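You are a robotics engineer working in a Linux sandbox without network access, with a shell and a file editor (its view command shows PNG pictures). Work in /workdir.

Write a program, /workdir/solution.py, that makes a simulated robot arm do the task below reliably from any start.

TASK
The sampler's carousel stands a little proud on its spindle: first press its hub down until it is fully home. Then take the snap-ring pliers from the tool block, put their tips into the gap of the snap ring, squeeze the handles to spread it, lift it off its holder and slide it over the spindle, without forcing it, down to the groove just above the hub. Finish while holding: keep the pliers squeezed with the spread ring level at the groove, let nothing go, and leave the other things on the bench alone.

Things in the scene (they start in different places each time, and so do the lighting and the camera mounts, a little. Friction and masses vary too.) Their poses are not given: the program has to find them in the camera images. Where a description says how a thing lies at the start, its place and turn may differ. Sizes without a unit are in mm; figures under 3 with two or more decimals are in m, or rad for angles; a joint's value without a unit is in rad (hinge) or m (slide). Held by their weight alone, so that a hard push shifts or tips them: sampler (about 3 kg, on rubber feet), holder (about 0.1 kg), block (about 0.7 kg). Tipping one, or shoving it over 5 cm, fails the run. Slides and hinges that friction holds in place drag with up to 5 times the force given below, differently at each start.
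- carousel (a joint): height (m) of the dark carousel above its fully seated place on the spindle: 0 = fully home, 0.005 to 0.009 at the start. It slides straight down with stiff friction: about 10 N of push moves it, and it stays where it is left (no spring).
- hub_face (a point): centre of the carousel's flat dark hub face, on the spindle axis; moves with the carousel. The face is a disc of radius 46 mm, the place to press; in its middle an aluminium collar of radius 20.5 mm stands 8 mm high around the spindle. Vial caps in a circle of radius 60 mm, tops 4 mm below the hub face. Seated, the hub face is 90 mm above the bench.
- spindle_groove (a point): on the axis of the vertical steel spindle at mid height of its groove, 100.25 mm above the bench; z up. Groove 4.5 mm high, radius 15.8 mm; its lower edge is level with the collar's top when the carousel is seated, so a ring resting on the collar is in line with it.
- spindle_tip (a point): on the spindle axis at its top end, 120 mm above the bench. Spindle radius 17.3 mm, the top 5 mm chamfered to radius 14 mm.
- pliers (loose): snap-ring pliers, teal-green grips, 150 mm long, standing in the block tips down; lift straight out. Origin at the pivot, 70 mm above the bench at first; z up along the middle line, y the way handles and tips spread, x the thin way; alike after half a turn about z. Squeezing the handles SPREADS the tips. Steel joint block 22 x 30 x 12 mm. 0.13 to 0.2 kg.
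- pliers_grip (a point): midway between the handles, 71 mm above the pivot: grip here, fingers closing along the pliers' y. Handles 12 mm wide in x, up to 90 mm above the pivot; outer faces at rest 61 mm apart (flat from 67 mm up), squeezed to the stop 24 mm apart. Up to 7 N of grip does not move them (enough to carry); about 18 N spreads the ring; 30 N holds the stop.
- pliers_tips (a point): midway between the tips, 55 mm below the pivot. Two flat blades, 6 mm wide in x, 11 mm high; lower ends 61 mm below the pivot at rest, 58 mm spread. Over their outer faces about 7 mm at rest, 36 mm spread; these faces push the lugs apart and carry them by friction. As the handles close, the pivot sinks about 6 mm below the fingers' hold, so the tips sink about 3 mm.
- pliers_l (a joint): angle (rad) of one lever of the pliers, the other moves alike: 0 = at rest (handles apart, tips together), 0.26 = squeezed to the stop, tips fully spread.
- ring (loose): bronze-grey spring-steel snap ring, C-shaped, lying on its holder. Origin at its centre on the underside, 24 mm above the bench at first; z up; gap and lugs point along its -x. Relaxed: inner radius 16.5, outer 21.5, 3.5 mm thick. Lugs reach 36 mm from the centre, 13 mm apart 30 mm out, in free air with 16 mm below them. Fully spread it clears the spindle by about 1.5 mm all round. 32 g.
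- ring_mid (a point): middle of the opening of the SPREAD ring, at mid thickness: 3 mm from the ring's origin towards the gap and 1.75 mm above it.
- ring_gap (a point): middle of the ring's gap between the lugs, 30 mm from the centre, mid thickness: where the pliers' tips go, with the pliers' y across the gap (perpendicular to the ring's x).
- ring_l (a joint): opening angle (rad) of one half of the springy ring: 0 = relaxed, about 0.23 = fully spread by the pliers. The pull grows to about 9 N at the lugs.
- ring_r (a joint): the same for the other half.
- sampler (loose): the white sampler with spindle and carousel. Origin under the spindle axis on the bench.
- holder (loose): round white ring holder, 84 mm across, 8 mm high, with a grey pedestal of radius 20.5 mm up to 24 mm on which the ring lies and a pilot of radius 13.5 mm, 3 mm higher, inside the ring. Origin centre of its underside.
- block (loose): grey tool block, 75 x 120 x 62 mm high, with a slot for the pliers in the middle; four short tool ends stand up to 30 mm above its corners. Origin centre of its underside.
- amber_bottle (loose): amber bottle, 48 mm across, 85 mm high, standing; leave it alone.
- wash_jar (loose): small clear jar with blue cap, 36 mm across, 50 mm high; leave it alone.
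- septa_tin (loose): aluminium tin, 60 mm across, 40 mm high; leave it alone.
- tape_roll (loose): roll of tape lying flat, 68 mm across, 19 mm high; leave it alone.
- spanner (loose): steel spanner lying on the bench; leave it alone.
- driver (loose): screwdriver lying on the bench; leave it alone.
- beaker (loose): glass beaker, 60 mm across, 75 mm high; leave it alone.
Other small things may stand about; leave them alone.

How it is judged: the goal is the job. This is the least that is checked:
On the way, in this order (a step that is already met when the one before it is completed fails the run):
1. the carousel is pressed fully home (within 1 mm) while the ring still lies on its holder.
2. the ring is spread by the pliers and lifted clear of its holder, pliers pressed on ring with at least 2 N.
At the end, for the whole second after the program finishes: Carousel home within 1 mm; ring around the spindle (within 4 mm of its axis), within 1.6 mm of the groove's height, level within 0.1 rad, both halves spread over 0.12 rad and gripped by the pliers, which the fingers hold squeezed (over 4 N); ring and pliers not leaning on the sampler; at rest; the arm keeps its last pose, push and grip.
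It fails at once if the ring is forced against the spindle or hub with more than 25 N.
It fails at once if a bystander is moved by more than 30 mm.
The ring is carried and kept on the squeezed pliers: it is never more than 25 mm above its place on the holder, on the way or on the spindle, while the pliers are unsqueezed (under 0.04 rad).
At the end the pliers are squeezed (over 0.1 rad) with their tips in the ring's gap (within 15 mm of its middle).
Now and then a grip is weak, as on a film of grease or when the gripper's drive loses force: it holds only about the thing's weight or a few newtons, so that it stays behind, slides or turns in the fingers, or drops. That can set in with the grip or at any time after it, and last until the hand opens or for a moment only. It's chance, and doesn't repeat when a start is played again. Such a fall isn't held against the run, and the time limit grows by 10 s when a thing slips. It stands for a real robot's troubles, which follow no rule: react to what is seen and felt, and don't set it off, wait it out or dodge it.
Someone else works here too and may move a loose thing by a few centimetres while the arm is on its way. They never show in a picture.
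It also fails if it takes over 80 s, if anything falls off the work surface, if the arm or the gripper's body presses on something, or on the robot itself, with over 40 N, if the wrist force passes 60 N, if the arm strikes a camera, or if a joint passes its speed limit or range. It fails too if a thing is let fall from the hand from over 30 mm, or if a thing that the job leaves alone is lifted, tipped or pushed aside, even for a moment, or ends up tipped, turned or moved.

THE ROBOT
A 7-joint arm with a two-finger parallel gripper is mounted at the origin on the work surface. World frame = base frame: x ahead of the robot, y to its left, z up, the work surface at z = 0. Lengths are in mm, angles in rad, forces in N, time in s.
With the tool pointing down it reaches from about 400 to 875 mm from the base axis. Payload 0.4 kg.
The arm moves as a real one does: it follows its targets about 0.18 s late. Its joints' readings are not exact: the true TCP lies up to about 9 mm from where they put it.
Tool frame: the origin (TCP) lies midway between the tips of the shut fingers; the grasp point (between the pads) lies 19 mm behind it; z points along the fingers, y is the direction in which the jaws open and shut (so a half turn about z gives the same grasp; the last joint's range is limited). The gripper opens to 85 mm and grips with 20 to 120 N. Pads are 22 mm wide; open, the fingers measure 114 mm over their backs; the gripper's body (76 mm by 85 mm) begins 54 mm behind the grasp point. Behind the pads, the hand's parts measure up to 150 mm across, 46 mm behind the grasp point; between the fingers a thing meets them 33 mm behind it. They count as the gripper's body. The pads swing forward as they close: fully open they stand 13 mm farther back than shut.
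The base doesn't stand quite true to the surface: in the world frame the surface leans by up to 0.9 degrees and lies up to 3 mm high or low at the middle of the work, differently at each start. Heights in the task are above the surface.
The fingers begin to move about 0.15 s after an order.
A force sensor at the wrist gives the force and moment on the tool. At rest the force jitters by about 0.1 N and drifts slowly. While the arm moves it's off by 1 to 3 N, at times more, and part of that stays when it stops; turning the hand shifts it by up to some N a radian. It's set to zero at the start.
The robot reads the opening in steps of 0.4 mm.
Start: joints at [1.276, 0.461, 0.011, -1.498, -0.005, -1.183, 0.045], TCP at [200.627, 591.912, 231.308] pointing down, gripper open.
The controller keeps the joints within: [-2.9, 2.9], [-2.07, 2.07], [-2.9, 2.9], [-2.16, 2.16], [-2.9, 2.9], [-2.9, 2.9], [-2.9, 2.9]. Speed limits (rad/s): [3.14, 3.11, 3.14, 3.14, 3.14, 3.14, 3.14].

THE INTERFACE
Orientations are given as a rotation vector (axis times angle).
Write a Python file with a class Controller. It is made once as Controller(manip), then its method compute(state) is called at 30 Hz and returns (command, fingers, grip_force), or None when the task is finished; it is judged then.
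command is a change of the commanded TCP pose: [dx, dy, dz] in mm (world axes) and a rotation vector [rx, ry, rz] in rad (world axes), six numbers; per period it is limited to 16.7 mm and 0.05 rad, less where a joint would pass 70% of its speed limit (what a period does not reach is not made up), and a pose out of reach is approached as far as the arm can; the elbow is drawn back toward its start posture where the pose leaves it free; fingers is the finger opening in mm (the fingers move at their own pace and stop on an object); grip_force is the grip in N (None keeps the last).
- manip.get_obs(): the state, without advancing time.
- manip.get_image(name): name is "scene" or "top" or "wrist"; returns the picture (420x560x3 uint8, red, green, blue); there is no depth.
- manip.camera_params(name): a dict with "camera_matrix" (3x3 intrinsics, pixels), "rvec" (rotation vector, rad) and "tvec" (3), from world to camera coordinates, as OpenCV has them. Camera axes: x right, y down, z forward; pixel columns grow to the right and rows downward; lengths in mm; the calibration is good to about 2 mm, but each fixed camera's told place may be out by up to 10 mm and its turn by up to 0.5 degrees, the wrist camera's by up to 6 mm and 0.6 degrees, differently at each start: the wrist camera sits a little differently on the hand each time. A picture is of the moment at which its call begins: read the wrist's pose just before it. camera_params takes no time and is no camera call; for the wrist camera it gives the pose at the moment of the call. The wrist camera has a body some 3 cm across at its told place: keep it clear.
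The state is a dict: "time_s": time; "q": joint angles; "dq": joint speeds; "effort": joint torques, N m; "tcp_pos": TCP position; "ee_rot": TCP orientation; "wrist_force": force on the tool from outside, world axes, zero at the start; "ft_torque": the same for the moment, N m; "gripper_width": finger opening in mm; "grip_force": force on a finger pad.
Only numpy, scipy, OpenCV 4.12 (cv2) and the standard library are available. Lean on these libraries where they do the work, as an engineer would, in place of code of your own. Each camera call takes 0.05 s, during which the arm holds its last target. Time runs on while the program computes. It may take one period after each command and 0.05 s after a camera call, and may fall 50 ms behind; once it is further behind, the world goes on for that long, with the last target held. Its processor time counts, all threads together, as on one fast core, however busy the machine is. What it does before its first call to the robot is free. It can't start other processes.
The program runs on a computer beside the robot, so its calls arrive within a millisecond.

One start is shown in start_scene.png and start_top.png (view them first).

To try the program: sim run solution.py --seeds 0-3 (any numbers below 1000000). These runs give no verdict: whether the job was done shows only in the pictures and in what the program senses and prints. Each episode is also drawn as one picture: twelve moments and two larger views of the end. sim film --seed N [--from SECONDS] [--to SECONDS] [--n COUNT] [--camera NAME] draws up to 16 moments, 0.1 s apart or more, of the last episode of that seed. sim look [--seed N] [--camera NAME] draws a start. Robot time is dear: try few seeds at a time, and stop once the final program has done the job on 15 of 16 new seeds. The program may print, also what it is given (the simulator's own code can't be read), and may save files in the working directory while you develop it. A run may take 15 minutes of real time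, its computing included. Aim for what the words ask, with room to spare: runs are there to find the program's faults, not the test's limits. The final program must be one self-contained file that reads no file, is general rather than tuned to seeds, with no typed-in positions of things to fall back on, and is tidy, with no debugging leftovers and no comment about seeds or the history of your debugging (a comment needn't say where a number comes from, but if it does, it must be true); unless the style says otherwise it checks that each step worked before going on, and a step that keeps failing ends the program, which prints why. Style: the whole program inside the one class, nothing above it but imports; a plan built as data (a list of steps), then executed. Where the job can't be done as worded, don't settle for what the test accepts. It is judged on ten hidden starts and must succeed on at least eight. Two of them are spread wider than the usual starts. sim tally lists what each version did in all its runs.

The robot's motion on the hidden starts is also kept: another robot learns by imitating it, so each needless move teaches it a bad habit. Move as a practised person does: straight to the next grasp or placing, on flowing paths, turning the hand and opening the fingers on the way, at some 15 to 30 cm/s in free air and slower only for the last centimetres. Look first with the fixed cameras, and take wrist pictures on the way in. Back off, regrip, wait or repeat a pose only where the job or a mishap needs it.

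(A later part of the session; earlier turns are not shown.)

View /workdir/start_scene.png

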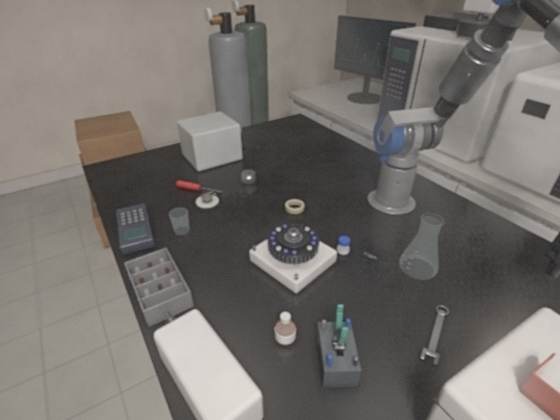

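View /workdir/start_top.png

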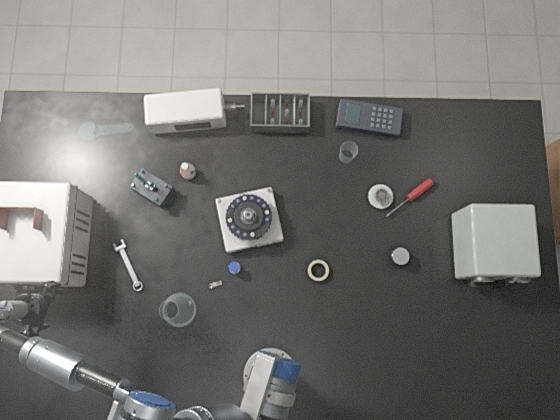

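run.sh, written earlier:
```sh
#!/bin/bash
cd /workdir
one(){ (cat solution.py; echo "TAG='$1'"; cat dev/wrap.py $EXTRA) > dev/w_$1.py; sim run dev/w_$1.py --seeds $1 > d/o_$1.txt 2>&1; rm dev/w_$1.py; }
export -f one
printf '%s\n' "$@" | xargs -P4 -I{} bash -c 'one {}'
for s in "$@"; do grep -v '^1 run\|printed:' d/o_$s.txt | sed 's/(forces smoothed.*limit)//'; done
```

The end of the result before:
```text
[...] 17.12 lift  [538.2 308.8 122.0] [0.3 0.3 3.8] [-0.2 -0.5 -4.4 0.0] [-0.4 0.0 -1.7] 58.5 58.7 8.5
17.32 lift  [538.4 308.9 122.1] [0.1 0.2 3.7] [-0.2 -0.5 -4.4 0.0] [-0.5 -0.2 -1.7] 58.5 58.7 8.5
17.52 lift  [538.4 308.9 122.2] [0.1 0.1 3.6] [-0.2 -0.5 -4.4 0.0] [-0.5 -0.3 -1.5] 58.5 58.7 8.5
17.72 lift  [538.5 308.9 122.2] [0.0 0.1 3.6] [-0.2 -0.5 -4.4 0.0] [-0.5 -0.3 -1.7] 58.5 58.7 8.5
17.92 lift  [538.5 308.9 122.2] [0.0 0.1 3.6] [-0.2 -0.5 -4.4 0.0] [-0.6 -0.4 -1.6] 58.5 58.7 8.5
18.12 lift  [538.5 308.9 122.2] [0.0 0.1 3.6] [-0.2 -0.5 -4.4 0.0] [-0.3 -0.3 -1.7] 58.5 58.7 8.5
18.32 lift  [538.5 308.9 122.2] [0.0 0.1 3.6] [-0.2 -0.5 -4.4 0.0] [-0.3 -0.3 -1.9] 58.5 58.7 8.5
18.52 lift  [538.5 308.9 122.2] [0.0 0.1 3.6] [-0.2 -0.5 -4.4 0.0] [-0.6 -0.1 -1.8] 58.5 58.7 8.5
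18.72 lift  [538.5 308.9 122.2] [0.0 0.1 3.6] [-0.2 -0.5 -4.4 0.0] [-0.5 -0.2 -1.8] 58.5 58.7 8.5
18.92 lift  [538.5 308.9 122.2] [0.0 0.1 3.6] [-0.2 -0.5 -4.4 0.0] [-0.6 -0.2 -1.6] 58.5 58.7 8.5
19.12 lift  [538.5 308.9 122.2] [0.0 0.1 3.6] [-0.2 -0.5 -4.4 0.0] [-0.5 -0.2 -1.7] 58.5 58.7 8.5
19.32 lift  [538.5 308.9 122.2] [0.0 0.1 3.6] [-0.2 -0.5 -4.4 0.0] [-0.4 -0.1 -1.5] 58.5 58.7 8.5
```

```bash
cd /workdir; cat > dev/ft.py <<'E'
from dev.u import *
import sys
np.set_printoptions(formatter={'float':lambda x:'%7.2f'%x})
def av(L,a,b):
    S=[s for s in L if a<s['time_s']<=b];T=(Rot.from_rotvec(S[0]['ee_rot'])*Rot.from_euler('x',np.pi)).as_matrix()
    return np.mean([np.r_[s['wrist_force']@T,s['ft_torque']@T*1e3,s['tcp_pos'][2]] for s in S],0)
L=[l[1] for l in load(sys.argv[1])['log']];a,b,d=map(float,sys.argv[2:5]);z=av(L,a-1,a)
for t in np.arange(a,b,d):
    r=av(L,t,t+d)-z*[1,1,1,1,1,1,0];print('%.1f'%t,r,'M %.0f'%(-298*r[0]-r[4]))
E
python3 -m dev.ft 0 24.1 26.3 .25;python3 -m dev.ft 0 36 39.7 .25; python3 -m dev.sh 0 60 64 65 70 78 80 81 85 92 -3
```

View /workdir/d/m.png

```text
24.1 [   0.14    0.12    0.20   -4.86   -4.51   -1.15  206.66] M -38
24.4 [   0.12   -0.11    0.65   -9.41   20.50   -1.80  205.89] M -57
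24.6 [  -0.33   -0.11    1.15  -15.42   41.68   -3.49  205.13] M 56
24.9 [  -0.25    0.02    1.59  -13.72   53.38   -0.10  204.39] M 22
25.1 [  -0.09   -0.34    1.69  -29.68   50.54  -14.18  203.62] M -23
25.4 [  -0.29   -0.53    1.55 -123.82   78.80  -26.42  203.26] M 8
25.6 [  -0.43   -0.77    1.85 -189.58   95.43  -18.97  202.79] M 33
25.9 [  -0.53   -0.93    3.62 -272.90  128.17  -12.84  202.38] M 31
26.1 [  -0.48   -1.21    1.95 -313.58  142.46  -18.04  202.51] M -0
36.0 [  -0.13   -0.05    0.34   -1.90   16.69   -5.86  208.43] M 21
36.2 [  -0.18    0.08    0.33    2.71   29.43   -1.35  207.68] M 24
36.5 [  -0.31    0.17    0.54    5.03   47.88   -1.24  206.94] M 45
36.8 [  -0.42    0.10    1.20   -8.09   59.33   -4.89  206.27] M 66
37.0 [  -0.21    0.02    1.62  -18.48   61.11   -5.13  205.51] M 0
37.2 [  -0.13   -0.05    1.72   -8.80   52.63  -20.96  204.70] M -13
37.5 [  -0.20   -0.30    1.81  -33.45   77.23  -20.40  203.94] M -19
37.8 [  -0.36   -0.39    2.01  -54.53   69.88   -5.87  203.17] M 37
38.0 [  -0.39   -0.28    2.75  -52.92   80.15   -3.83  202.51] M 37
38.2 [   0.03    0.18    3.42   70.23   28.88  -10.61  202.42] M -37
38.5 [   0.13    1.03    3.31  306.78  -74.53   -7.76  202.42] M 36
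38.8 [   0.31    1.21    2.67  365.73 -108.62    1.40  202.46] M 16
39.0 [   0.00    0.98    1.51  279.64  -76.87    6.10  202.63] M 76
39.2 [  -0.08    0.63    1.14  184.56  -53.73    3.80  203.10] M 76
39.5 [  -0.10    0.17    1.03   26.73  -13.59   -6.33  203.30] M 42
```

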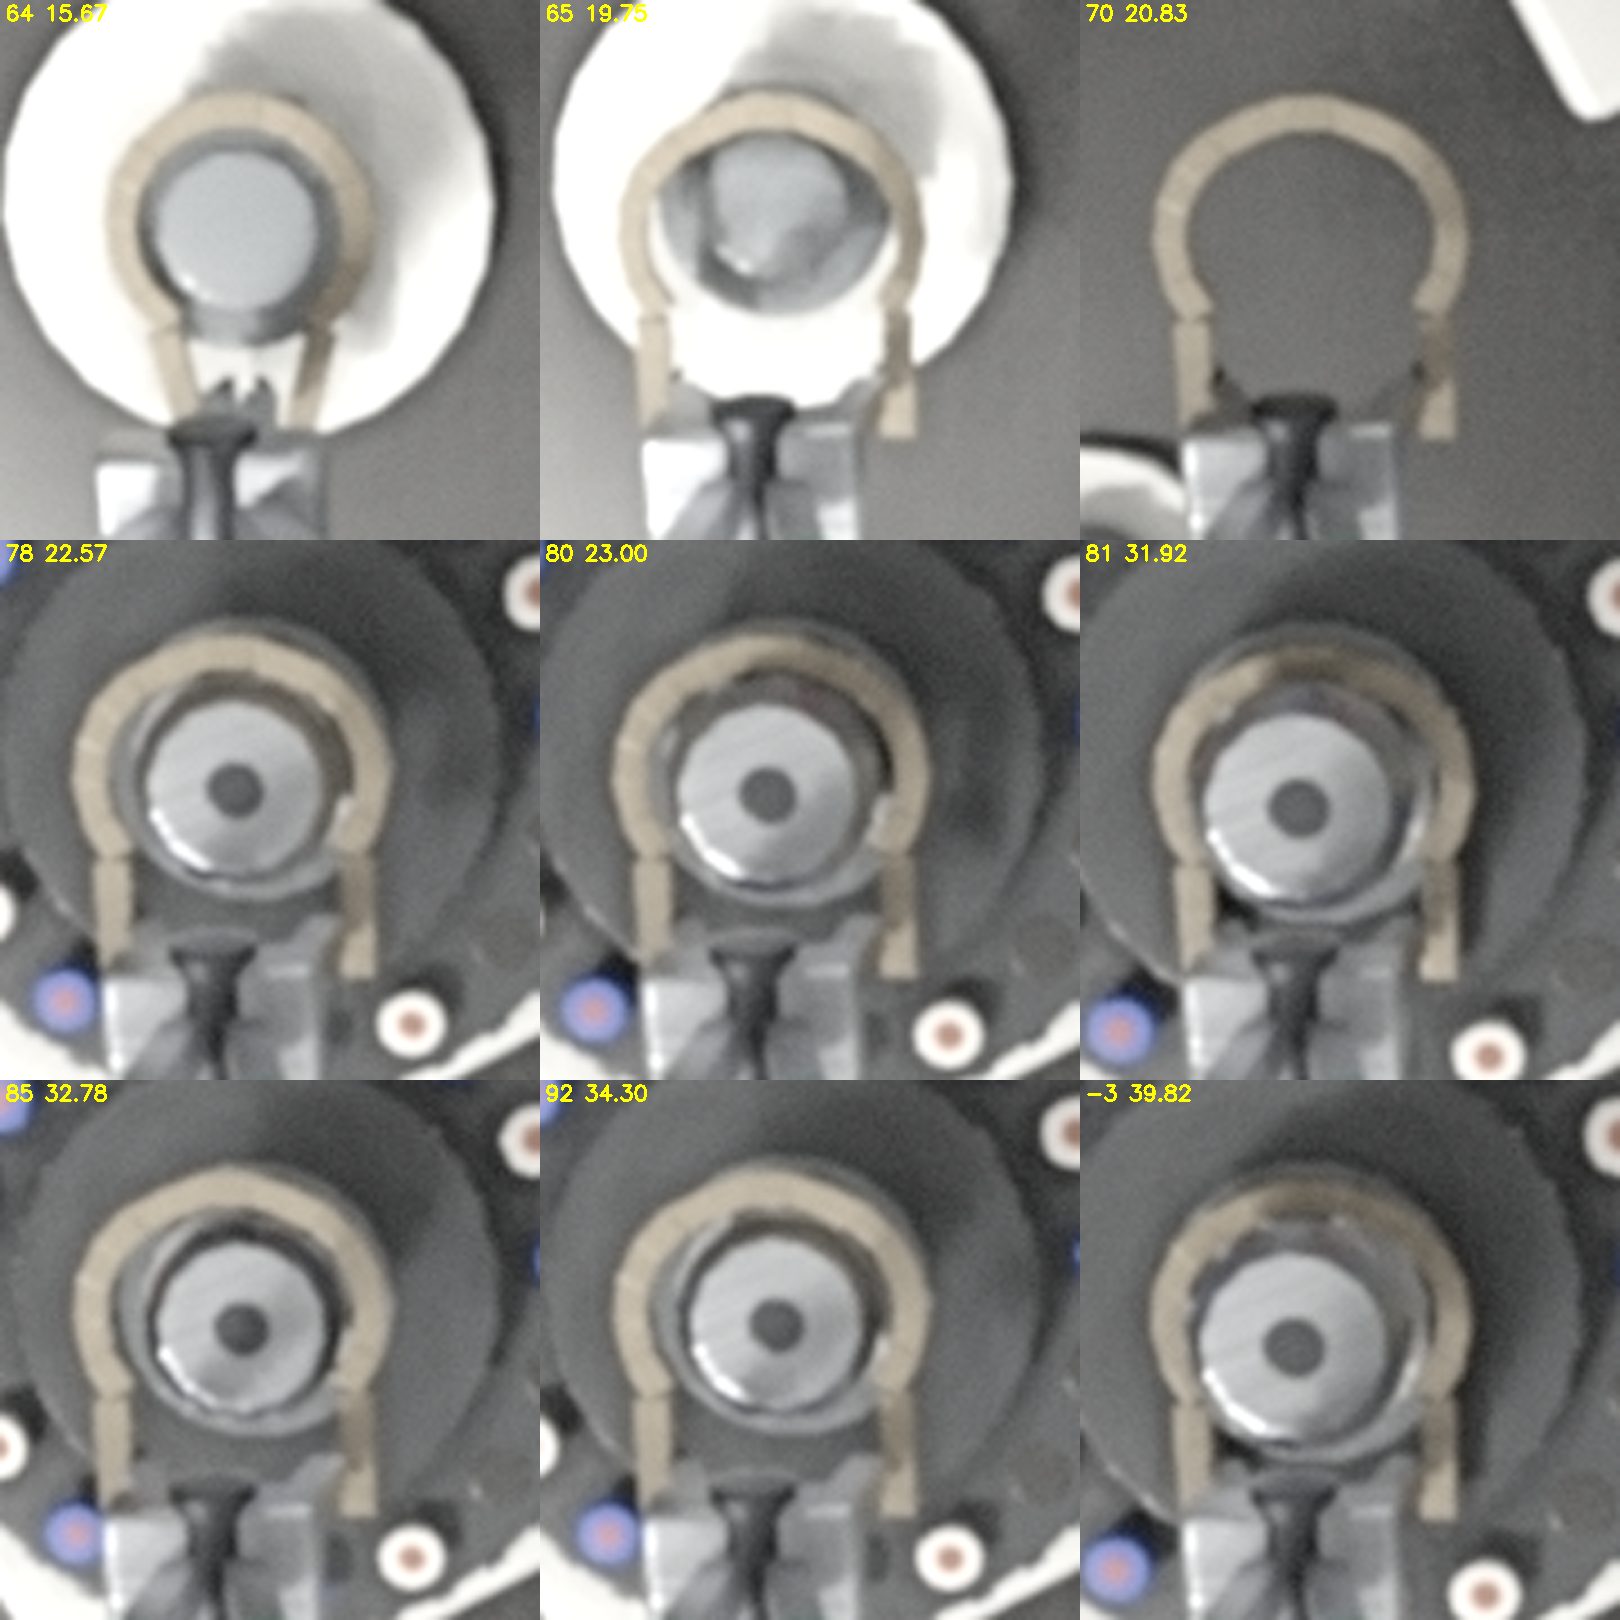

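```bash
cd /workdir; python3 - <<'E'
from dev.ed import Ed
e=Ed()
e.r("< [1.0, 1.0, 0.3, 0.01]","< [1.0, 1.0, 0.0, 0.01]")
e.r("lead = min(lead + 5 * self.dt, sinks[-1] + 0.6)","lead += 4.5 * self.dt")
e.r("np.linspace(self.CARRY, 32, 30)","np.linspace(self.CARRY, 30, 30)")
e.r("self.opening - 50 * self.dt","self.opening - 60 * self.dt")
e.r("self.forces = deque(maxlen=8)","self.forces = deque(maxlen=16)")
e.r('''        self.held_ring = np.r_[centre''','''        self.ring_fits.clear()
        self.held_ring = np.r_[centre''')
e.r('''        zero = self._steady_force()
        for _ in self._within(4, "the ring did not meet the collar"):
            if self._push(zero) > 2.0:
                break
            self._steer(seat - [0, 0, 8, 0], climb=3)''','''        free = []
        for _ in self._within(5, "the ring did not meet the collar"):
            left = self._hand_pose()[2] - seat[2]
            if left > 1.8:
                free.append(self.forces[-1][2])
            elif np.mean(np.array(self.forces)[-5:, 2]) - np.median(free[-30:]) > 0.7:
                break
            self._steer(seat - [0, 0, 8, 0], climb=np.clip(2.5 * (left - 2), 2.5, 16))''')
e.r("self._hand_pose()[2] + 0.9, 0.25, 0.4","self._hand_pose()[2] + 1.7, 0.25, 0.4")
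e.r("def _fit_band(self, view, start, free)","def _fit_band(self, view, channel, start, free, share)")
e.r("        bronze = self._bronze(view)\n        offsets","        offsets")
e.r("self._sample(view, bronze, probes), 3,","self._sample(view, channel, probes), 2.5,")
e.r("(np.abs(fit.fun) < 1)) > 0.6 else","(np.abs(fit.fun) < 1)) > share else")
e.r("self._fit_band(view, start, [0, 1, 3])","self._fit_band(view, self._bronze(view), start, [0, 1, 3], 0.6)")
e.f('_see_held_ring','''
    def _see_held_ring(self, view):
        self.dbg = None
        view = self._in_hand(view)
        pose = self._fit_band(view, self._bronze(view), self.held_ring, [0, 1, 3, 6], 0.5)
        if pose is not None:
            top = np.eye(7)[2] * self.RING_HALF
            sharp = self._fit_band(view, view.red / 8, pose + top, [0, 1, 3, 6], 0.75)
            if sharp is not None:
                self.ring_fits.append(sharp - top)
            self.held_ring = np.median(self.ring_fits, axis=0) if self.ring_fits else pose
        return self.dbg
''')
e.w()
E
cat > dev/touch.py <<'E'
from dev.u import *
import sys
np.set_printoptions(formatter={'float':lambda x:'%5.2f'%x})
for s in sys.argv[1:]:
    D=load(s);c,_=ctl(D);S=D['ev'][-1][5]
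    if S['held_ring'] is None: continue
    L=[l[1] for l in D['log'] if l[0]=='lift ring'];z=np.array([l['tcp_pos'][2] for l in L]);w=np.array([l['gripper_width'] for l in L])
    h=z-z[0]-(c._tip_reach(w)-c._tip_reach(58.5))
    print(s,'sync',np.array([h[np.argmax(w<a)] for a in(53,48,42,36,30,24)]),end=' ')
    seat=S['sampler'].pose[2]+12+1.75-S['held_ring'][2]
    L=[l[1] for l in D['log'] if l[0] in('fit ring','seat ring','hold')];z=np.array([l['tcp_pos'][2] for l in L])-seat;f=np.array([l['wrist_force'][2] for l in L]);k0=np.argmax(z);z=z[k0:];f=f[k0:];k=z.argmin()
    f=f-np.median(f[:k][(z[:k]>1.8)&(z[:k]<6)])
    print('F(2..-2)',np.array([f[:k][abs(z[:k]-a)<.25].mean() for a in np.arange(2,-2.1,-.5)]),'min %.2f end %.2f F %.2f'%(z[k],z[-1],f[-10:].mean()))
E
dev/run.sh 1 2 3 4 5 6 7 8; python3 -W ignore -m dev.touch 1 2 3 4 5 6 7 8
```

```text
seed 1: ran (29.87 s, 0.08 s of it while the program computed)
  peaks : {'wrist_N': 30.37, 'joint_speed': 0.28}
    DBG touch 25.0 202.16652219325377 -2.487606553037523
    Done: holding the spread ring at the groove.
seed 1 drawn, picture: /workdir/pics/film_20_1.png
seed 2: ran (28.62 s, 0.11 s of it while the program computed)
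  peaks : {'wrist_N': 27.73, 'joint_speed': 0.44}; upsets: ['sampler was moved 19 mm at 3.3 s']
    DBG touch 24.825 201.21144620789764 -2.0321956398626355
    Done: holding the spread ring at the groove.
seed 2 drawn, picture: /workdir/pics/film_17_2.png
seed 3: ran (27.57 s, 0.09 s of it while the program computed)
  peaks : {'wrist_N': 30.68, 'joint_speed': 0.44}; upsets: ['sampler was moved 25 mm at 3.2 s']
    DBG touch 23.675 202.3565882246608 -2.088256094790893
    Done: holding the spread ring at the groove.
seed 3 drawn, picture: /workdir/pics/film_19_3.png
seed 4: ran (45.47 s, 0.1 s of it while the program computed)
  peaks : {'wrist_N': 31.69, 'joint_speed': 0.28}
    numpy/_core/fromnumeric.py:3860: RuntimeWarning: Mean of empty slice.
      return _methods._mean(a, axis=axis, dtype=dtype,
    numpy/_core/_methods.py:144: RuntimeWarning: invalid value encountered in scalar divide
      ret = ret.dtype.type(ret / rcount)
    DBG touch 25.4167 206.0496499078337 -1.2788598938202824
    31.4 s, fit ring: the hand did not settle
    36.5 s, fit ring: the ring did not meet the collar
    DBG touch 41.4333 206.75364910483322 -0.3435787257974141
    Done: holding the spread ring at the groove.
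seed 4 drawn, picture: /workdir/pics/film_18_4.png
seed 5: ran (29.62 s, 0.07 s of it while the program computed)
  peaks : {'wrist_N': 32.59, 'joint_speed': 0.43}
    DBG touch 23.325 204.79525137662617 -0.19244177440307908
    Done: holding the spread ring at the groove.
seed 5 drawn, picture: /workdir/pics/film_21_5.png
seed 6: ran (28.56 s, 0.09 s of it while the program computed)
  peaks : {'wrist_N': 30.3, 'joint_speed': 0.31}
    DBG touch 24.5917 207.21084769340584 -1.1398838688719763
    Done: holding the spread ring at the groove.
seed 6 drawn, picture: /workdir/pics/film_22_6.png
seed 7: ran (28.17 s, 0.07 s of it while the program computed)
  peaks : {'wrist_N': 29.91, 'joint_speed': 0.4}
    DBG touch 24.575 205.26172319374896 -2.537798470448223
    Done: holding the spread ring at the groove.
seed 7 drawn, picture: /workdir/pics/film_23_7.png
seed 8: ran (26.36 s, 0.09 s of it while the program computed)
  peaks : {'wrist_N': 28.77, 'joint_speed': 0.27}; upsets: ['sampler was moved 16 mm at 3.1 s']
    DBG touch 24.0917 203.6734834134167 -0.9985922821093425
    Done: holding the spread ring at the groove.
seed 8 drawn, picture: /workdir/pics/film_24_8.png
1 sync [ 0.82  0.28  0.06  0.20  0.23  0.39] F(2..-2) [-0.01  0.03 -0.04 -0.14 -0.04 -0.07  0.10  0.26  0.49] min -2.64 end -0.67 F -0.37
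2 sync [ 0.01  1.14  0.38 -0.05  0.12  0.25] F(2..-2) [ 0.16  0.06  0.19  0.10  0.09  0.18  0.17  0.53  0.39] min -2.23 end -0.33 F -0.33
3 sync [ 0.00  0.89  0.11  0.11  0.16  0.37] F(2..-2) [ 0.15  0.21  0.18  0.17  0.15  0.05  0.19  0.48  0.85] min -2.25 end -0.33 F -0.13
4 sync [ 0.80  0.07  0.16  0.24  0.26  0.42] F(2..-2) [-0.18 -0.24 -0.23 -0.19 -0.15  0.36  0.62  0.74  1.43] min -4.55 end 1.40 F 0.23
5 sync [ 0.79  0.06  0.20  0.28  0.24  0.33] F(2..-2) [ 0.13  0.16  0.28  0.62  0.95   nan   nan   nan   nan] min -0.18 end 1.61 F -0.17
6 sync [ 0.83  0.11  0.07  0.24  0.15  0.34] F(2..-2) [ 0.11  0.03 -0.21 -0.16  0.25  0.51  0.61   nan   nan] min -1.01 end 0.95 F -0.17
7 sync [ 1.16  1.13  0.34 -0.00  0.10  0.26] F(2..-2) [-0.13 -0.08 -0.18 -0.12 -0.35 -0.23 -0.17  0.08  0.57] min -2.82 end -0.84 F -0.03
8 sync [ 0.53 -0.18  0.16  0.24  0.21  0.38] F(2..-2) [ 0.08  0.33  0.15  0.16  0.26  0.43  0.69  1.03   nan] min -1.43 end 0.67 F 0.02
```

```bash
cd /workdir; python3 - <<'E'
from dev.u import *
np.set_printoptions(formatter={'float':lambda x:'%5.2f'%x},linewidth=250)
for s,t in((1,25),(2,24.825),(3,23.675),(4,25.4167),(5,23.325),(6,24.59),(7,24.575),(8,24.09)):
    L=[l[1] for l in load(s)['log'] if t-1.07<l[1]['time_s']<t+3.5];n=len(L)//4*4
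    z=np.array([l['tcp_pos'][2] for l in L]);f=np.array([l['wrist_force'][2] for l in L]);xy=np.array([l['tcp_pos'][:2] for l in L])
    print(s,'z',(z-z[32])[:n].reshape(-1,4).mean(1));print('  f',(f-f[:14].mean())[:n].reshape(-1,4).mean(1),np.ptp(xy,axis=0))
E
for s in 1 4 5; do python3 -m dev.ev $s held_ring | head -16|cut -c1-120; done
```

```text
1 z [ 2.46  2.13  1.80  1.49  1.17  0.84  0.51  0.18 -0.02 -0.01  0.11  0.70  1.83  2.29  2.29  2.30  2.31  2.31  2.31  2.31  2.31  2.31  2.14  1.96  1.96  1.96  1.96  1.96  1.96  1.96  1.95  1.94  1.94]
  f [-0.09 -0.11  0.15  0.09  0.24  0.41  0.49  0.66  1.96  2.17  0.77  0.11 -0.30 -0.41 -0.26 -0.18 -0.42 -0.39 -0.40 -0.51 -0.36 -0.34 -0.20 -0.41 -0.41 -0.51 -0.47 -0.52 -0.45 -0.56 -0.39 -0.32 -0.35] [ 2.76  0.27]
2 z [ 2.32  1.99  1.66  1.34  1.04  0.75  0.46  0.18 -0.07 -0.11 -0.13  0.45  2.06  2.53  2.48  2.46  2.43  2.40  2.05  1.68  1.92  2.22  1.87  1.79  1.78]
  f [ 0.03 -0.07 -0.00  0.02 -0.00  0.26  0.45  0.45  0.61 -0.05 -0.23 -0.92 -0.55 -0.26 -0.22 -0.46 -0.44 -0.35 -0.50 -0.52 -0.57 -0.46 -0.56 -0.37 -0.56] [ 3.15  0.35]
3 z [ 2.92  2.48  2.05  1.64  1.25  0.89  0.55  0.21 -0.09 -0.01  1.08  2.01  2.08  2.04  1.99  1.95  2.10  2.49  2.14  1.80  1.75  2.10  2.15  1.84  1.81  1.78]
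  f [ 0.07 -0.08  0.06 -0.13  0.00  0.19  0.34  0.56  0.86  0.68  0.05 -0.24 -0.31 -0.29 -0.22 -0.20 -0.31 -0.25 -0.18 -0.23 -0.29 -0.02 -0.17 -0.15 -0.21 -0.38] [ 1.85  0.22]
4 z [ 2.46  2.11  1.77  1.45  1.15  0.85  0.53  0.20 -0.08 -0.10 -0.04  0.53  1.04  1.24  1.66  2.32  2.40  2.39  2.39  2.40  2.41  2.41  2.42  2.42  2.39  2.11  2.01  2.01  2.02  2.02  2.02  2.03  2.03  2.03]
  f [ 0.01 -0.09  0.05  0.20  0.21  0.38  0.69  0.80  0.91  0.74  0.69  0.44  0.36  0.21 -0.27 -0.29 -0.24 -0.10 -0.31 -0.09 -0.21 -0.09 -0.10 -0.05 -0.00  0.06 -0.05 -0.13 -0.25 -0.21 -0.14 -0.11 -0.12 -0.21] [ 2.29  0.36]
5 z [ 2.61  2.16  1.81  1.46  1.15  0.84  0.53  0.20 -0.08 -0.10  0.01  0.68  1.17  1.32  1.57  2.26  2.39  2.41  2.41  2.42  2.43  2.43  2.44  2.44  2.45  2.45  2.46  2.47  2.47  2.46  2.25  2.18  2.18  2.19]
  f [-0.05  0.12 -0.05  0.12  0.17  0.40  0.50  0.80  1.00  0.97  0.42  0.06  0.11 -0.14 -0.37 -0.26 -0.29 -0.42 -0.44 -0.38 -0.45 -0.45 -0.41 -0.44 -0.43 -0.35 -0.32 -0.39 -0.33 -0.35 -0.42 -0.38 -0.41 -0.40] [ 2.15  0.36]
6 z [ 3.26  2.79  2.33  1.86  1.40  0.95  0.51  0.08  0.09  1.21  1.93  1.99  2.04  2.08  2.11  1.88  1.73  1.99  2.03  1.61  1.73  2.01  2.04  1.91  1.54  1.73]
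  f [ 0.05  0.03  0.01 -0.24 -0.05  0.27  0.51  0.66  0.53  0.05 -0.03 -0.21 -0.02 -0.00 -0.02 -0.16 -0.15 -0.15 -0.04 -0.25 -0.22 -0.32 -0.27 -0.16 -0.08 -0.20] [ 1.64  0.13]
7 z [ 2.45  2.11  1.80  1.50  1.19  0.86  0.54  0.21 -0.08 -0.12 -0.10  0.34  0.84  1.79  2.43  2.45  2.44  2.43  2.42  2.42  2.18  1.88  1.85  1.84]
  f [-0.05 -0.03  0.05  0.09  0.29  0.69  0.85  0.92  1.06  1.03  0.78  0.52  0.20  0.25  0.32  0.49  0.38  0.19  0.09  0.12  0.00  0.30  0.17  0.18] [ 2.61  0.60]
8 z [ 2.97  2.57  2.17  1.76  1.37  0.99  0.61  0.24 -0.10  0.31  1.30  1.73  1.79  1.86]
  f [-0.00  0.05 -0.08 -0.06  0.05  0.12  0.25  0.51  0.75  0.23 -0.27 -0.19 -0.25 -0.09] [ 0.83  0.14]
18.80 67 see_held_ring z144 [28.8 4.4 -106.3 0.124 0.000 0.000 0.279 0.339 1.6] 23ms
19.02 68 see_held_ring z176 [28.5 3.0 -106.3 0.054 0.000 0.000 0.258 0.554 1.1] 23ms
19.23 69 see_held_ring z225 [28.0 1.6 -106.3 -0.006 0.000 0.000 0.252 0.554 1.5] 22ms
19.45 70 see_held_ring z263 [27.9 2.0 -106.3 0.009 0.000 0.000 0.251 0.571 2.9] 25ms
19.67 71 see_held_ring z276 [27.8 1.9 -106.3 0.009 0.000 0.000 0.251 1.0 3.4] 23ms
19.88 72 see_held_ring z279 [27.7 1.9 -106.3 0.008 0.000 0.000 0.250 1.0 3.3] 21ms
20.10 73 see_held_ring z280 [27.7 1.9 -106.3 0.007 0.000 0.000 0.250 1.0 3.0] 29ms
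20.32 74 see_held_ring z280 [27.6 1.7 -106.3 -0.006 0.000 0.000 0.250 0.571 2.9] 19ms
20.53 75 see_held_ring z275 [28.2 3.5 -106.3 0.033 0.000 0.000 0.277 0.679 2.2] 23ms
20.75 76 see_held_ring z255 [27.8 1.8 -106.3 0.003 0.000 0.000 0.250 0.732 3.3] 23ms
20.97 77 see_held_ring z242 [27.5 2.0 -106.3 0.010 0.000 0.000 0.249 0.875 3.4] 24ms
21.18 78 see_held_ring z236 [27.5 2.1 -106.3 0.010 0.000 0.000 0.249 0.857 3.3] 23ms
21.40 79 see_held_ring z234 [27.5 2.0 -106.3 0.006 0.000 0.000 0.251 0.839 3.0] 20ms
21.62 80 see_held_ring z229 [27.4 2.1 -106.3 0.011 0.000 0.000 0.251 0.875 3.0] 19ms
21.83 81 see_held_ring z226 [27.2 2.2 -106.3 0.013 0.000 0.000 0.253 0.875 2.8] 19ms
22.05 82 see_held_ring z222 [27.2 2.2 -106.3 0.016 0.000 0.000 0.252 0.857 2.9] 27ms
19.03 70 see_held_ring z153 [26.7 3.9 -109.1 0.244 0.000 0.000 0.338 0.536 1.8] 23ms
19.25 71 see_held_ring z186 [27.4 3.1 -109.1 0.110 0.000 0.000 0.262 0.375 1.1] 19ms
19.47 72 see_held_ring z233 [26.4 0.367 -109.1 -0.017 0.000 0.000 0.246 0.518 1.2] 21ms
19.68 73 see_held_ring z264 [26.5 0.339 -109.1 -0.017 0.000 0.000 0.249 0.679 2.7] 15ms
19.90 74 see_held_ring z279 [26.6 0.627 -109.1 -0.009 0.000 0.000 0.243 0.946 3.0] 19ms
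20.12 75 see_held_ring z282 [26.9 0.321 -110.8 0.011 0.000 0.000 0.250 0.804 2.2] 11ms
20.33 76 see_held_ring z282 [26.4 -0.367 -109.1 -0.132 0.000 0.000 0.267 0.518 3.1] 23ms
20.55 77 see_held_ring z271 [26.8 0.913 -109.1 0.007 0.000 0.000 0.252 0.732 2.9] 25ms
20.77 78 see_held_ring z248 [26.6 0.622 -109.1 -0.003 0.000 0.000 0.248 0.964 2.9] 18ms
20.98 79 see_held_ring z241 [26.4 0.464 -109.1 -0.012 0.000 0.000 0.247 0.875 3.1] 16ms
21.20 80 see_held_ring z238 [26.4 0.499 -109.1 -0.015 0.000 0.000 0.244 0.857 3.2] 20ms
21.42 81 see_held_ring z237 [26.4 0.510 -109.1 -0.016 0.000 0.000 0.243 0.821 3.3] 19ms
21.63 82 see_held_ring z237 [26.3 0.515 -109.1 -0.017 0.000 0.000 0.242 0.839 3.3] 18ms
21.85 83 see_held_ring z237 [26.3 0.465 -109.1 -0.012 0.000 0.000 0.246 0.875 3.0] 15ms
22.07 84 see_held_ring z237 [26.3 0.496 -109.1 -0.014 0.000 0.000 0.246 0.893 3.1] 22ms
22.28 85 see_held_ring z236 [26.4 0.554 -109.1 -0.010 0.000 0.000 0.246 0.893 3.1] 23ms
17.24 62 see_held_ring z146 [26.7 2.7 -108.9 0.180 0.000 0.000 0.321 0.411 1.8] 26ms
17.46 63 see_held_ring z179 [26.0 0.207 -110.7 -0.002 0.000 0.000 0.263 0.786 3.0] 15ms
17.68 64 see_held_ring z228 [26.3 0.236 -110.7 0.016 0.000 0.000 0.251 0.696 3.0] 7ms
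17.89 65 see_held_ring z262 [26.7 -0.325 -108.9 -0.011 0.000 0.000 0.250 0.625 3.7] 21ms
18.11 66 see_held_ring z276 [26.7 0.091 -108.9 0.010 0.000 0.000 0.246 1.0 3.9] 22ms
18.32 67 see_held_ring z282 [26.6 0.103 -108.9 0.009 0.000 0.000 0.244 0.982 4.4] 29ms
18.54 68 see_held_ring z282 [26.1 0.535 -110.7 -0.029 0.000 0.000 0.245 0.482 2.2] 14ms
18.76 69 see_held_ring z281 [26.7 -0.009 -108.9 -0.036 0.000 0.000 0.226 0.661 4.1] 27ms
18.98 70 see_held_ring z264 [27.0 0.461 -108.9 0.021 0.000 0.000 0.249 0.821 3.7] 19ms
19.19 71 see_held_ring z244 [26.7 0.220 -108.9 0.020 0.000 0.000 0.247 0.946 3.2] 23ms
19.41 72 see_held_ring z238 [26.8 0.195 -108.9 0.015 0.000 0.000 0.246 0.946 3.5] 23ms
19.62 73 see_held_ring z235 [26.4 -0.021 -110.7 -0.033 0.000 0.000 0.220 0.464 2.7] 11ms
19.84 74 see_held_ring z235 [26.6 0.187 -108.9 0.016 0.000 0.000 0.247 0.982 3.2] 28ms
20.06 75 see_held_ring z235 [26.6 0.212 -108.9 0.016 0.000 0.000 0.246 0.982 3.2] 21ms
20.27 76 see_held_ring z234 [26.7 0.185 -108.9 0.016 0.000 0.000 0.248 0.982 3.2] 19ms
20.49 77 see_held_ring z234 [26.4 0.005 -110.7 0.041 0.000 0.000 0.260 0.482 2.6] 7ms
```

```bash
cd /workdir; python3 -W ignore - <<'E'
from dev.u import *
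from scipy.optimize import least_squares
np.set_printoptions(formatter={'float':lambda x:'%5.2f'%x},linewidth=250)
A=[];Q=[];P=[]
for s,t in((1,25),(2,24.825),(3,23.675),(4,25.4167),(5,23.325),(6,24.59),(7,24.575),(8,24.09)):
    D=load(s);Q+=[l[1]['q'] for l in D['log'][::10]];P+=[l[1]['tcp_pos'] for l in D['log'][::10]]
    L=[l[1] for l in D['log'] if t-4.5<l[1]['time_s']<t]
    z=np.array([l['tcp_pos'][2] for l in L]);z-=z[-1];f=np.array([l['wrist_force'] for l in L])
    e=np.mean([l[1]['wrist_force'] for l in D['log'][-12:]],0)
    b=[26,20,15,10,7,5,4,3,2.3,1.6];A.append([f[(z<a)&(z>c),2].mean()-e[2] for a,c in zip(b,b[1:])]);print(s,np.array(A[-1]),'lat',(e-f[(z<10)&(z>3)].mean(0))[:2])
print(np.mean(A,0));Q=np.array(Q);P=np.array(P)
import itertools
for sg in itertools.product((1,-1),repeat=2):
  def fk(x):
    R=Rot.identity(len(Q));p=np.zeros((len(Q),3));off=[(0,0,x[0]),(x[7],x[1],0),(0,0,x[2]),(0,x[3],0),(0,0,x[4]),(0,x[5],0),(0,0,x[6])]
    for i,(a,k) in enumerate(zip('zyzyzyz',(1,1,1,sg[0],1,sg[1],1))):
        p=p+R.apply(off[i]);R=R*Rot.from_euler(a,k*Q[:,i])
    return (p-P).ravel()
  r=least_squares(fk,[250,100,400,0,400,0,250,0]);print(sg,r.x,r.fun.std())
E
```

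```text
1 [ 0.36  0.23  0.36  0.39  0.34  0.32  0.28  0.31  0.35] lat [ 0.15 -0.17]
2 [ 0.35  0.35  0.22  0.28  0.07  0.36  0.43  0.43  0.46] lat [-0.11 -0.28]
3 [ 0.07  0.29  0.53  0.31 -0.12  0.15  0.33  0.29  0.24] lat [-0.03 -0.02]
4 [-0.25 -0.23 -0.07 -0.33 -0.25 -0.10 -0.23 -0.22 -0.34] lat [ 0.33 -0.01]
5 [ 0.25  0.63  0.24  0.41  0.43 -0.05  0.00  0.18  0.31] lat [-0.33 -0.02]
6 [ 0.13 -0.18 -0.09  0.08  0.04  0.08  0.25  0.22 -0.01] lat [ 0.21  0.15]
7 [-0.16 -0.16 -0.14  0.02  0.06 -0.09 -0.09 -0.28 -0.21] lat [-0.19  0.05]
8 [-0.15  0.14  0.02 -0.19 -0.01 -0.03  0.01  0.24  0.13] lat [-0.10 -0.12]
[ 0.08  0.13  0.13  0.12  0.07  0.08  0.12  0.15  0.12]
(1, 1) [-423.76 142.94 951.60 -899.06 -165.32 702.77 284.75 251.25] 42.18095885185073
(1, -1) [-157.40 110.29 389.72 -809.55 -126.99 635.44 49.14 313.43] 43.208131819238446
(-1, 1) [-22.25 74.54 474.30 -58.32 448.16 -41.57 -2.22  0.43] 0.6364876477718604
(-1, -1) [272.63 76.10 475.60 -59.84 445.30 -41.50 298.61  0.00] 4.445596555480254e-12
```

```bash
cd /workdir; python3 - <<'E'
from dev.ed import Ed
e=Ed()
e.r('''        rot = Rotation.from_euler("z", pose[3]) * self.TOOL_DOWN
        shift = self._limit(pose[:3] - self.sent_pos, 12.5)
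''','''        shrug = Rotation.from_rotvec(self.shrug)
        rot = shrug * Rotation.from_euler("z", pose[3]) * self.TOOL_DOWN
        shift = self._limit(self.SHOULDER + shrug.apply(pose[:3] - self.SHOULDER) - self.sent_pos, 12.5)
''')
e.r('''np.pi)

    # Fingers''','''np.pi)
    SHOULDER = np.array([0.0, 0.0, 272.6])  # a point on the second joint's axis

    # Fingers''')
e.r("        self.trim = np.zeros(4)\n","        self.trim = np.zeros(4)\n        self.shrug = np.zeros(3)\n")
e.f('_settle','''
    def _set_shrug(self, rise):
        """Raise the commanded hand by `rise` with the shoulder joint alone.

        When the arm reverses, its joints break free one after another, the shoulder last,
        which would swing the tool sideways.
        """
        base = self.state["q"][0]
        axis = np.array([np.sin(base), -np.cos(base), 0.0])
        self.shrug = axis * rise / np.cross(axis, self.target[:3])[2]

    def _ease_up(self, rise):
        """Come to rest `rise` higher, without swinging sideways."""
        height = self._hand_pose()[2] + rise
        self.velocity[:] = 0
        since = self._now()
        for _ in self._within(8, "the hand did not come to rest"):
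            error = height - self._hand_pose()[2]
            if abs(error) > 0.3:
                since = self._now()
            elif self._now() - since > 0.4:
                break
            rise += 0.8 * self.dt * np.clip(error, -0.5, 0.5)
            self._set_shrug(rise + 0.6 * error)
            yield
''')
e.r('''        yield from self._settle(goal()[2], 0.7)
''','''        for _ in self._within(2, "the tips did not get down into the gap"):
            if self._hand_pose()[2] < goal()[2] + 1.0:
                break
            self._steer(goal() - [0, 0, 4, 0], climb=8)
            yield
''')
e.r('''        lead, rises = 3.0, deque([0.0] * 4, maxlen=4)
''','''        lead, rises = 1.5, deque([0.0] * 4, maxlen=4)
        self.velocity[:] = 0
''')
e.r('''            self.target[2] = start + lead
''','''            self.target[2] = start + lead
            self._set_shrug(3.5 * np.exp(min(view.time + 0.1 - self._now(), 0) / 0.3))
''')
e.r("yield from self._settle(self._hand_pose()[2] + 1.7, 0.25, 0.4)","yield from self._ease_up(1.8)")
e.r("hover=25, slack=0.7","hover=26, slack=1.3")
e.r("hover=14, slack=1.0","hover=15, slack=1.4")
e.w()
E
cat > dev/end.py <<'E'
from dev.u import *
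import sys
np.set_printoptions(formatter={'float':lambda x:'%4.1f'%x},linewidth=250)
for s in sys.argv[1:]:
    D=load(s);T={}
    for l in D['log']: T.setdefault(l[0],l[1]['time_s'])
    L=[l[1] for l in D['log'] if l[0]=='lift ring' and l[1]['gripper_width']>25]
    if not L: continue
    a=np.ptp([l['tcp_pos'][:2] for l in L],axis=0)
    L=[l for l in D['log'] if l[0]=='enter gap'];P=np.array([l[1]['tcp_pos'] for l in L]);m=P[:,2]<P[-1,2]+6;g=np.linalg.norm(P-np.array([l[2][:3] for l in L]),axis=1)*0+np.hypot(*(P-np.array([l[2][:3] for l in L])).T[:2])
    L=[l for l in D['log'] if l[0] in('fit ring','seat ring')][-220:]
    if not L: continue
    P=np.array([l[1]['tcp_pos'] for l in L]);k=P[:,2].argmin();e=np.hypot(*(P-np.array([l[2][:3] for l in L])).T[:2])
    print(s,np.array(list(T.values()))[2:],'gap err %.1f sq'%g[m].max(),a,'sp err %.1f'%e[:k][P[:k,2]<P[k,2]+19].max(),'ease',np.ptp(P[k:,:2],axis=0),P[k::5,2]-P[k,2])
E
S="10 11 12 13 14 15 16 17"; dev/run.sh $S | grep -v drawn; python3 -W ignore -m dev.touch $S; python3 -m dev.end $S
```

```text
seed 10: ran (25.46 s, 0.11 s of it while the program computed)
  peaks : {'wrist_N': 26.1, 'joint_speed': 0.42}
    DBG touch 22.825 205.55001526414026 -0.45361024452213883
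    Done: holding the spread ring at the groove.
seed 11: ran (27.79 s, 0.11 s of it while the program computed)
  peaks : {'wrist_N': 31.17, 'joint_speed': 0.26}
    DBG touch 23.4917 200.6133997069833 -1.6991972299497604
    Done: holding the spread ring at the groove.
seed 12: ran (27.53 s, 0.12 s of it while the program computed)
  peaks : {'wrist_N': 27.85, 'joint_speed': 0.19}
    DBG touch 24.4333 205.85534236318188 -1.0751028700902623
    Done: holding the spread ring at the groove.
seed 13: ran (25.87 s, 0.11 s of it while the program computed)
  peaks : {'wrist_N': 28.96, 'joint_speed': 0.22}; upsets: ['sampler was moved 32 mm at 2.9 s']
    DBG touch 22.8417 203.9142463663967 -1.598315060822756
    Done: holding the spread ring at the groove.
seed 14: ran (25.58 s, 0.08 s of it while the program computed)
  peaks : {'wrist_N': 26.53, 'joint_speed': 0.27}
    DBG touch 22.6833 204.76960238845768 -1.4311487679567847
    Done: holding the spread ring at the groove.
seed 15: ran (27.11 s, 0.09 s of it while the program computed)
  peaks : {'wrist_N': 26.56, 'joint_speed': 0.39}
    DBG touch 22.775 203.15567962420113 -1.1366301102372063
    Done: holding the spread ring at the groove.
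seed 16: ran (26.46 s, 0.09 s of it while the program computed)
  peaks : {'wrist_N': 31.89, 'joint_speed': 0.4}; upsets: ['sampler was moved 20 mm at 3.0 s']
    DBG touch 23.5917 206.9696026013917 -2.280487908146938
    Done: holding the spread ring at the groove.
seed 17: ran (28.81 s, 0.09 s of it while the program computed)
  peaks : {'wrist_N': 27.11, 'joint_speed': 0.29}
    DBG touch 24.3417 207.07777776745695 0.3224928785882639
    Done: holding the spread ring at the groove.
10 sync [ 0.11  0.11  0.31  0.24  0.23  0.39] F(2..-2) [ 0.14  0.19  0.29  0.39  0.61  0.98  1.26   nan   nan] min -1.09 end 0.96 F 0.08
11 sync [ 0.71 -0.15  0.26  0.29  0.25  0.37] F(2..-2) [ 0.07  0.00  0.11 -0.22 -0.13  0.02  0.48  0.70  0.86] min -1.88 end -0.02 F 0.04
12 sync [ 0.49  0.13  0.19  0.80  0.58  0.68] F(2..-2) [ 0.08  0.09  0.07  0.01  0.21  0.33  0.63  1.06  1.38] min -2.00 end 0.49 F -0.19
13 sync [ 0.45  0.21  0.21  0.26  0.24  0.36] F(2..-2) [-0.00  0.07  0.26  0.05  0.24  0.34  0.42  0.80   nan] min -1.74 end 0.47 F -0.37
14 sync [-0.47  0.26  0.10  0.23  0.24  0.40] F(2..-2) [ 0.09  0.02 -0.03  0.18  0.16  0.21  0.63  0.75  0.98] min -2.06 end 0.14 F 0.02
15 sync [ 0.52 -0.31  0.26  0.24  0.27  0.43] F(2..-2) [ 0.10  0.20  0.05  0.12  0.12  0.57  0.71  1.09   nan] min -1.50 end 0.40 F -0.24
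16 sync [ 0.30  0.17  0.25  0.26  0.22  0.38] F(2..-2) [ 0.10 -0.05  0.12  0.04 -0.13 -0.21  0.01  0.35  0.65] min -2.81 end -0.71 F -0.00
17 sync [ 2.69  1.26 -0.29  0.33  0.28  0.25] F(2..-2) [ 0.04  0.05  0.48  0.72  0.96   nan   nan   nan   nan] min 0.12 end 2.02 F 0.01
Traceback (most recent call last):
  File "/workdir/dev/end.py", line 14, in <module>
    print(s,np.array(list(T.values()))[2:],'gap err %.1f sq'%g[m].max(),a,'sp err %.1f'%e[:k][P[:k,2]<P[k,2]+19].max(),'ease',np.ptp(P[k:,:2],axis=0),P[k::5,2]-P[k,2])
                                                                                        ~~~~~~~~~~~~~~~~~~~~~~~~~~~~^^
ValueError: zero-size array to reduction operation maximum which has no identity
```

```bash
cd /workdir; sed -i "s/\]\[-220:\]/]/; s/^    P=np.array(\[l\[1\]\['tcp_pos'\] for l in L\]);k=/    L=L[np.argmax([l[1]['tcp_pos'][2] for l in L]):];P=np.array([l[1]['tcp_pos'] for l in L]);k=/" dev/end.py; python3 -m dev.end 10 11 12 13 14 15 16 17; python3 -m dev.lg 12 24.2 26 3; python3 -m dev.lg 17 16 18.6 3; for s in 10 11 12 13 14 15 16 17 5 6 7; do python3 -m dev.ev $s carou|head -1; done
```

```text
10 [ 6.8 11.2 15.6 18.0] gap err 0.2 sq [ 1.8  1.3] sp err 0.5 ease [ 0.2  0.1] [ 0.0  1.5  2.2  2.1]
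11 [ 5.9 10.1 15.2 17.3] gap err 0.5 sq [ 0.8  0.5] sp err 1.5 ease [ 0.6  0.2] [ 0.0  0.2  0.5  0.9  1.8  2.1  2.3  2.6  2.8  2.5  1.6  1.7  1.9  1.6  1.6  1.8  1.9]
12 [ 7.4 11.7 16.3 18.8] gap err 0.2 sq [ 1.7  1.6] sp err 0.2 ease [ 0.3  0.1] [ 0.0  1.4  2.2  2.1  2.1  2.6  2.6]
13 [ 7.5 11.6 15.7 17.8] gap err 0.4 sq [ 2.3  1.4] sp err 0.4 ease [ 0.4  0.0] [ 0.0  1.7  2.4  2.1  2.2  2.6  2.3  2.2  2.0]
14 [ 6.8 11.1 15.1 17.3] gap err 0.8 sq [ 1.1  0.9] sp err 0.5 ease [ 0.3  0.1] [ 0.0  1.3  2.1  1.9  1.9  2.4  2.2]
15 [ 6.7 11.1 15.3 17.5] gap err 0.5 sq [ 0.9  0.5] sp err 0.3 ease [ 1.2  0.2] [ 0.0  0.0  0.4  1.4  1.5  1.5  1.6  1.8  2.3  2.5  2.7  2.8  2.7  1.7  1.7  1.8  1.9]
16 [ 7.3 11.3 15.5 17.9] gap err 0.5 sq [ 1.9  0.9] sp err 0.3 ease [ 0.3  0.0] [ 0.0  1.1  2.0  1.9  1.8  2.3  2.1]
17 [ 7.1 11.4 16.4 18.4] gap err 0.5 sq [ 1.2  1.0] sp err 0.4 ease [ 1.2  0.3] [ 0.0  0.1  0.1  0.1  0.2  1.2  1.6  2.2  2.5  2.7  2.8  3.0  3.1  2.1  1.5  1.7  1.8  1.9]
24.20 fit r [621.7 47.2 206.3] [-0.0 0.0 -1.5] [-0.2 -0.4 0.0 -0.0] [-0.2 0.4 -1.0] 16.0 21.9 45.6
24.30 fit r [621.7 47.2 206.1] [-0.0 0.0 -1.5] [-0.2 -0.4 0.0 -0.0] [-0.4 0.1 -0.9] 16.0 21.9 45.6
24.40 fit r [621.7 47.2 205.9] [-0.0 0.0 -1.6] [-0.2 -0.4 0.0 -0.0] [-0.4 0.3 -0.8] 16.0 21.9 45.7
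24.50 fit r [621.7 47.2 205.5] [-0.0 0.0 -1.1] [-0.2 -0.4 0.0 -0.0] [0.0 0.5 -0.7] 16.0 21.9 45.7
24.60 fit r [621.7 47.2 205.4] [-0.0 0.0 -1.0] [-0.2 -0.4 0.0 -0.0] [-0.1 0.2 -0.4] 16.0 21.9 45.7
24.70 fit r [621.7 47.2 205.3] [-0.0 0.0 -0.9] [-0.2 -0.4 0.0 -0.0] [-0.2 0.5 -0.1] 16.0 21.9 45.7
24.80 fit r [621.7 47.2 205.2] [-0.0 0.0 -0.8] [-0.2 -0.4 0.0 -0.0] [0.0 0.5 -0.3] 16.0 21.9 45.7
24.90 fit r [621.7 47.2 205.1] [-0.0 0.0 -0.8] [-0.2 -0.4 0.0 -0.0] [-0.2 0.5 -0.3] 16.0 21.9 45.7
25.00 fit r [621.6 47.2 205.8] [-0.0 0.0 -1.4] [-0.2 -0.4 0.0 -0.0] [-0.2 0.7 -1.2] 16.0 21.9 45.7
25.10 fit r [621.7 47.2 206.8] [-0.0 0.0 -2.5] [-0.2 -0.4 0.0 -0.0] [-0.9 0.2 -1.2] 16.0 21.9 45.6
25.20 fit r [621.7 47.2 207.3] [-0.1 -0.0 -2.9] [-0.2 -0.4 0.0 -0.0] [-0.1 0.5 -1.7] 16.0 21.9 45.6
25.30 fit r [621.8 47.3 207.3] [-0.1 -0.0 -2.9] [-0.2 -0.4 0.0 -0.0] [-0.3 0.2 -1.5] 16.0 21.9 45.6
25.40 fit r [621.8 47.3 207.3] [-0.1 -0.0 -2.9] [-0.2 -0.4 0.0 -0.0] [-0.5 0.4 -1.7] 16.0 21.9 45.6
25.50 fit r [621.8 47.3 207.2] [-0.2 -0.0 -2.8] [-0.2 -0.4 0.0 -0.0] [-0.6 0.4 -1.5] 16.0 21.9 45.6
25.60 fit r [621.8 47.3 207.2] [-0.2 -0.0 -2.8] [-0.2 -0.4 0.0 -0.0] [-0.2 0.2 -1.6] 16.0 21.9 45.6
25.70 fit r [621.9 47.3 207.6] [-0.3 -0.1 -3.2] [-0.2 -0.4 0.0 -0.0] [-0.2 0.6 -1.7] 16.0 21.9 45.6
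25.80 fit r [622.0 47.3 207.7] [-0.3 -0.1 -3.4] [-0.2 -0.4 0.0 -0.0] [-0.4 0.5 -1.6] 16.0 21.9 45.6
25.90 fit r [621.9 47.3 207.7] [-0.3 -0.1 -3.3] [-0.2 -0.4 0.0 -0.0] [-0.4 0.7 -2.0] 16.0 21.9 45.6
26.00 fit r [621.9 47.3 207.6] [-0.3 -0.1 -3.3] [-0.2 -0.4 0.0 -0.0] [-0.4 0.6 -1.8] 16.0 21.9 45.6
16.02 enter [424.9 -414.7 122.6] [-0.4 -0.1 -3.9] [0.3 -0.3 0.0 0.0] [0.1 -0.5 -1.5] 58.5 58.7 9.0
16.12 enter [425.0 -414.9 121.2] [-0.5 0.0 -3.3] [0.2 -0.3 0.0 0.0] [0.5 -0.0 -1.6] 58.5 58.7 9.0
16.23 enter [424.9 -414.8 119.7] [-0.4 -0.1 -2.5] [0.2 -0.4 0.0 0.0] [0.4 -0.6 -1.4] 58.5 58.7 9.0
16.32 enter [424.9 -414.7 118.5] [-0.3 -0.1 -2.1] [0.2 -0.4 0.0 0.0] [0.4 -0.2 -1.4] 58.5 58.7 9.0
16.48 lift  [424.9 -414.8 117.7] [-0.4 -0.1 2.1] [0.2 -0.4 0.0 0.0] [0.8 -0.1 -1.9] 58.5 58.7 9.0
16.57 lift  [425.4 -415.4 120.3] [-0.9 0.5 -0.2] [0.2 -0.4 0.0 0.0] [0.0 0.5 -1.8] 54.5 58.7 9.0
16.68 lift  [425.8 -415.7 123.2] [-1.3 0.9 -2.6] [0.2 -0.4 0.0 0.0] [0.6 -0.1 -0.9] 48.5 58.7 9.0
16.77 lift  [425.8 -415.6 123.6] [-1.3 0.7 -2.7] [0.2 -0.4 0.0 0.0] [0.7 -0.4 -1.5] 42.5 53.5 9.6
16.88 lift  [425.4 -415.3 123.2] [-0.9 0.5 -1.8] [0.2 -0.4 0.0 0.0] [0.4 -0.4 -1.1] 41.6 47.5 12.4
16.98 lift  [425.2 -415.2 123.1] [-0.7 0.3 -1.2] [0.2 -0.4 0.0 0.0] [0.7 -0.1 -0.7] 41.6 42.3 13.4
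17.07 lift  [425.2 -415.0 123.1] [-0.7 0.2 -0.8] [0.2 -0.4 0.0 0.0] [0.4 -0.0 -1.0] 41.6 41.9 13.4
17.18 lift  [425.1 -415.0 123.3] [-0.6 0.1 -0.5] [0.2 -0.4 0.0 0.0] [0.6 -0.0 -0.9] 40.7 41.9 13.4
17.27 lift  [425.0 -414.9 123.6] [-0.5 0.1 -0.3] [0.2 -0.4 0.0 0.0] [0.7 -0.2 -1.2] 38.8 41.9 13.4
17.38 lift  [425.0 -414.9 123.9] [-0.5 -0.0 -0.2] [0.2 -0.4 0.0 0.0] [1.0 0.0 -1.2] 36.5 40.7 13.7
17.48 lift  [425.0 -414.8 124.2] [-0.5 -0.1 -0.1] [0.2 -0.4 0.0 0.0] [0.8 -0.2 -1.1] 33.5 38.7 14.2
17.57 lift  [425.0 -414.8 124.6] [-0.5 -0.1 -0.1] [0.2 -0.4 0.0 0.0] [0.4 0.0 -1.2] 28.7 36.3 14.7
17.68 lift  [424.9 -414.9 125.1] [-0.4 -0.0 -0.0] [0.2 -0.4 0.0 0.0] [0.2 0.2 -1.2] 22.7 33.1 15.5
17.77 lift  [424.8 -414.9 125.4] [-0.3 0.0 0.1] [0.2 -0.4 0.0 0.0] [0.9 0.3 -1.5] 16.7 27.9 16.9
17.88 lift  [424.7 -414.8 125.7] [-0.2 -0.1 1.0] [0.2 -0.4 0.0 0.0] [0.2 0.1 -1.7] 16.0 22.3 37.5
17.98 lift  [424.7 -414.7 126.2] [-0.2 -0.1 4.5] [0.2 -0.4 0.0 0.0] [0.5 0.1 -2.0] 16.0 21.9 44.5
18.07 lift  [424.4 -414.5 127.9] [0.1 -0.4 6.8] [0.1 -0.4 0.0 0.0] [0.6 -0.3 -2.0] 16.0 21.9 44.5
18.18 lift  [423.8 -413.9 130.8] [0.8 -0.9 10.6] [0.2 -0.5 0.0 0.0] [0.7 -1.0 -1.8] 16.0 21.9 44.5
18.27 lift  [422.8 -413.2 134.5] [1.7 -1.7 21.5] [0.3 -0.6 0.0 0.0] [0.7 -0.2 -2.3] 16.0 21.9 44.5
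18.38 fit r [423.1 -413.3 142.9] [1.5 -1.5 33.1] [0.5 -0.8 0.0 0.0] [0.5 0.5 -3.8] 16.0 21.9 44.5
18.52 fit r [424.9 -415.0 164.4] [-0.0 0.9 49.4] [0.5 -0.8 0.0 0.0] [0.6 -0.2 -2.3] 16.0 21.9 44.5
6.47 24 carousel_height z84 0.10000000000000275 0ms
5.59 21 carousel_height z82 2.6645352591003757e-15 0ms
7.05 24 carousel_height z86 -0.3999999999999977 0ms
7.17 26 carousel_height z84 -0.1999999999999975 4ms
6.47 23 carousel_height z85 -0.4999999999999978 3ms
6.42 22 carousel_height z84 -0.3999999999999977 0ms
7.03 26 carousel_height z89 -0.4999999999999978 0ms
6.79 24 carousel_height z86 -0.09999999999999742 0ms
6.12 23 carousel_height z84 0.400000000000003 0ms
6.62 24 carousel_height z87 2.6645352591003757e-15 0ms
6.29 23 carousel_height z87 0.10000000000000275 0ms
```

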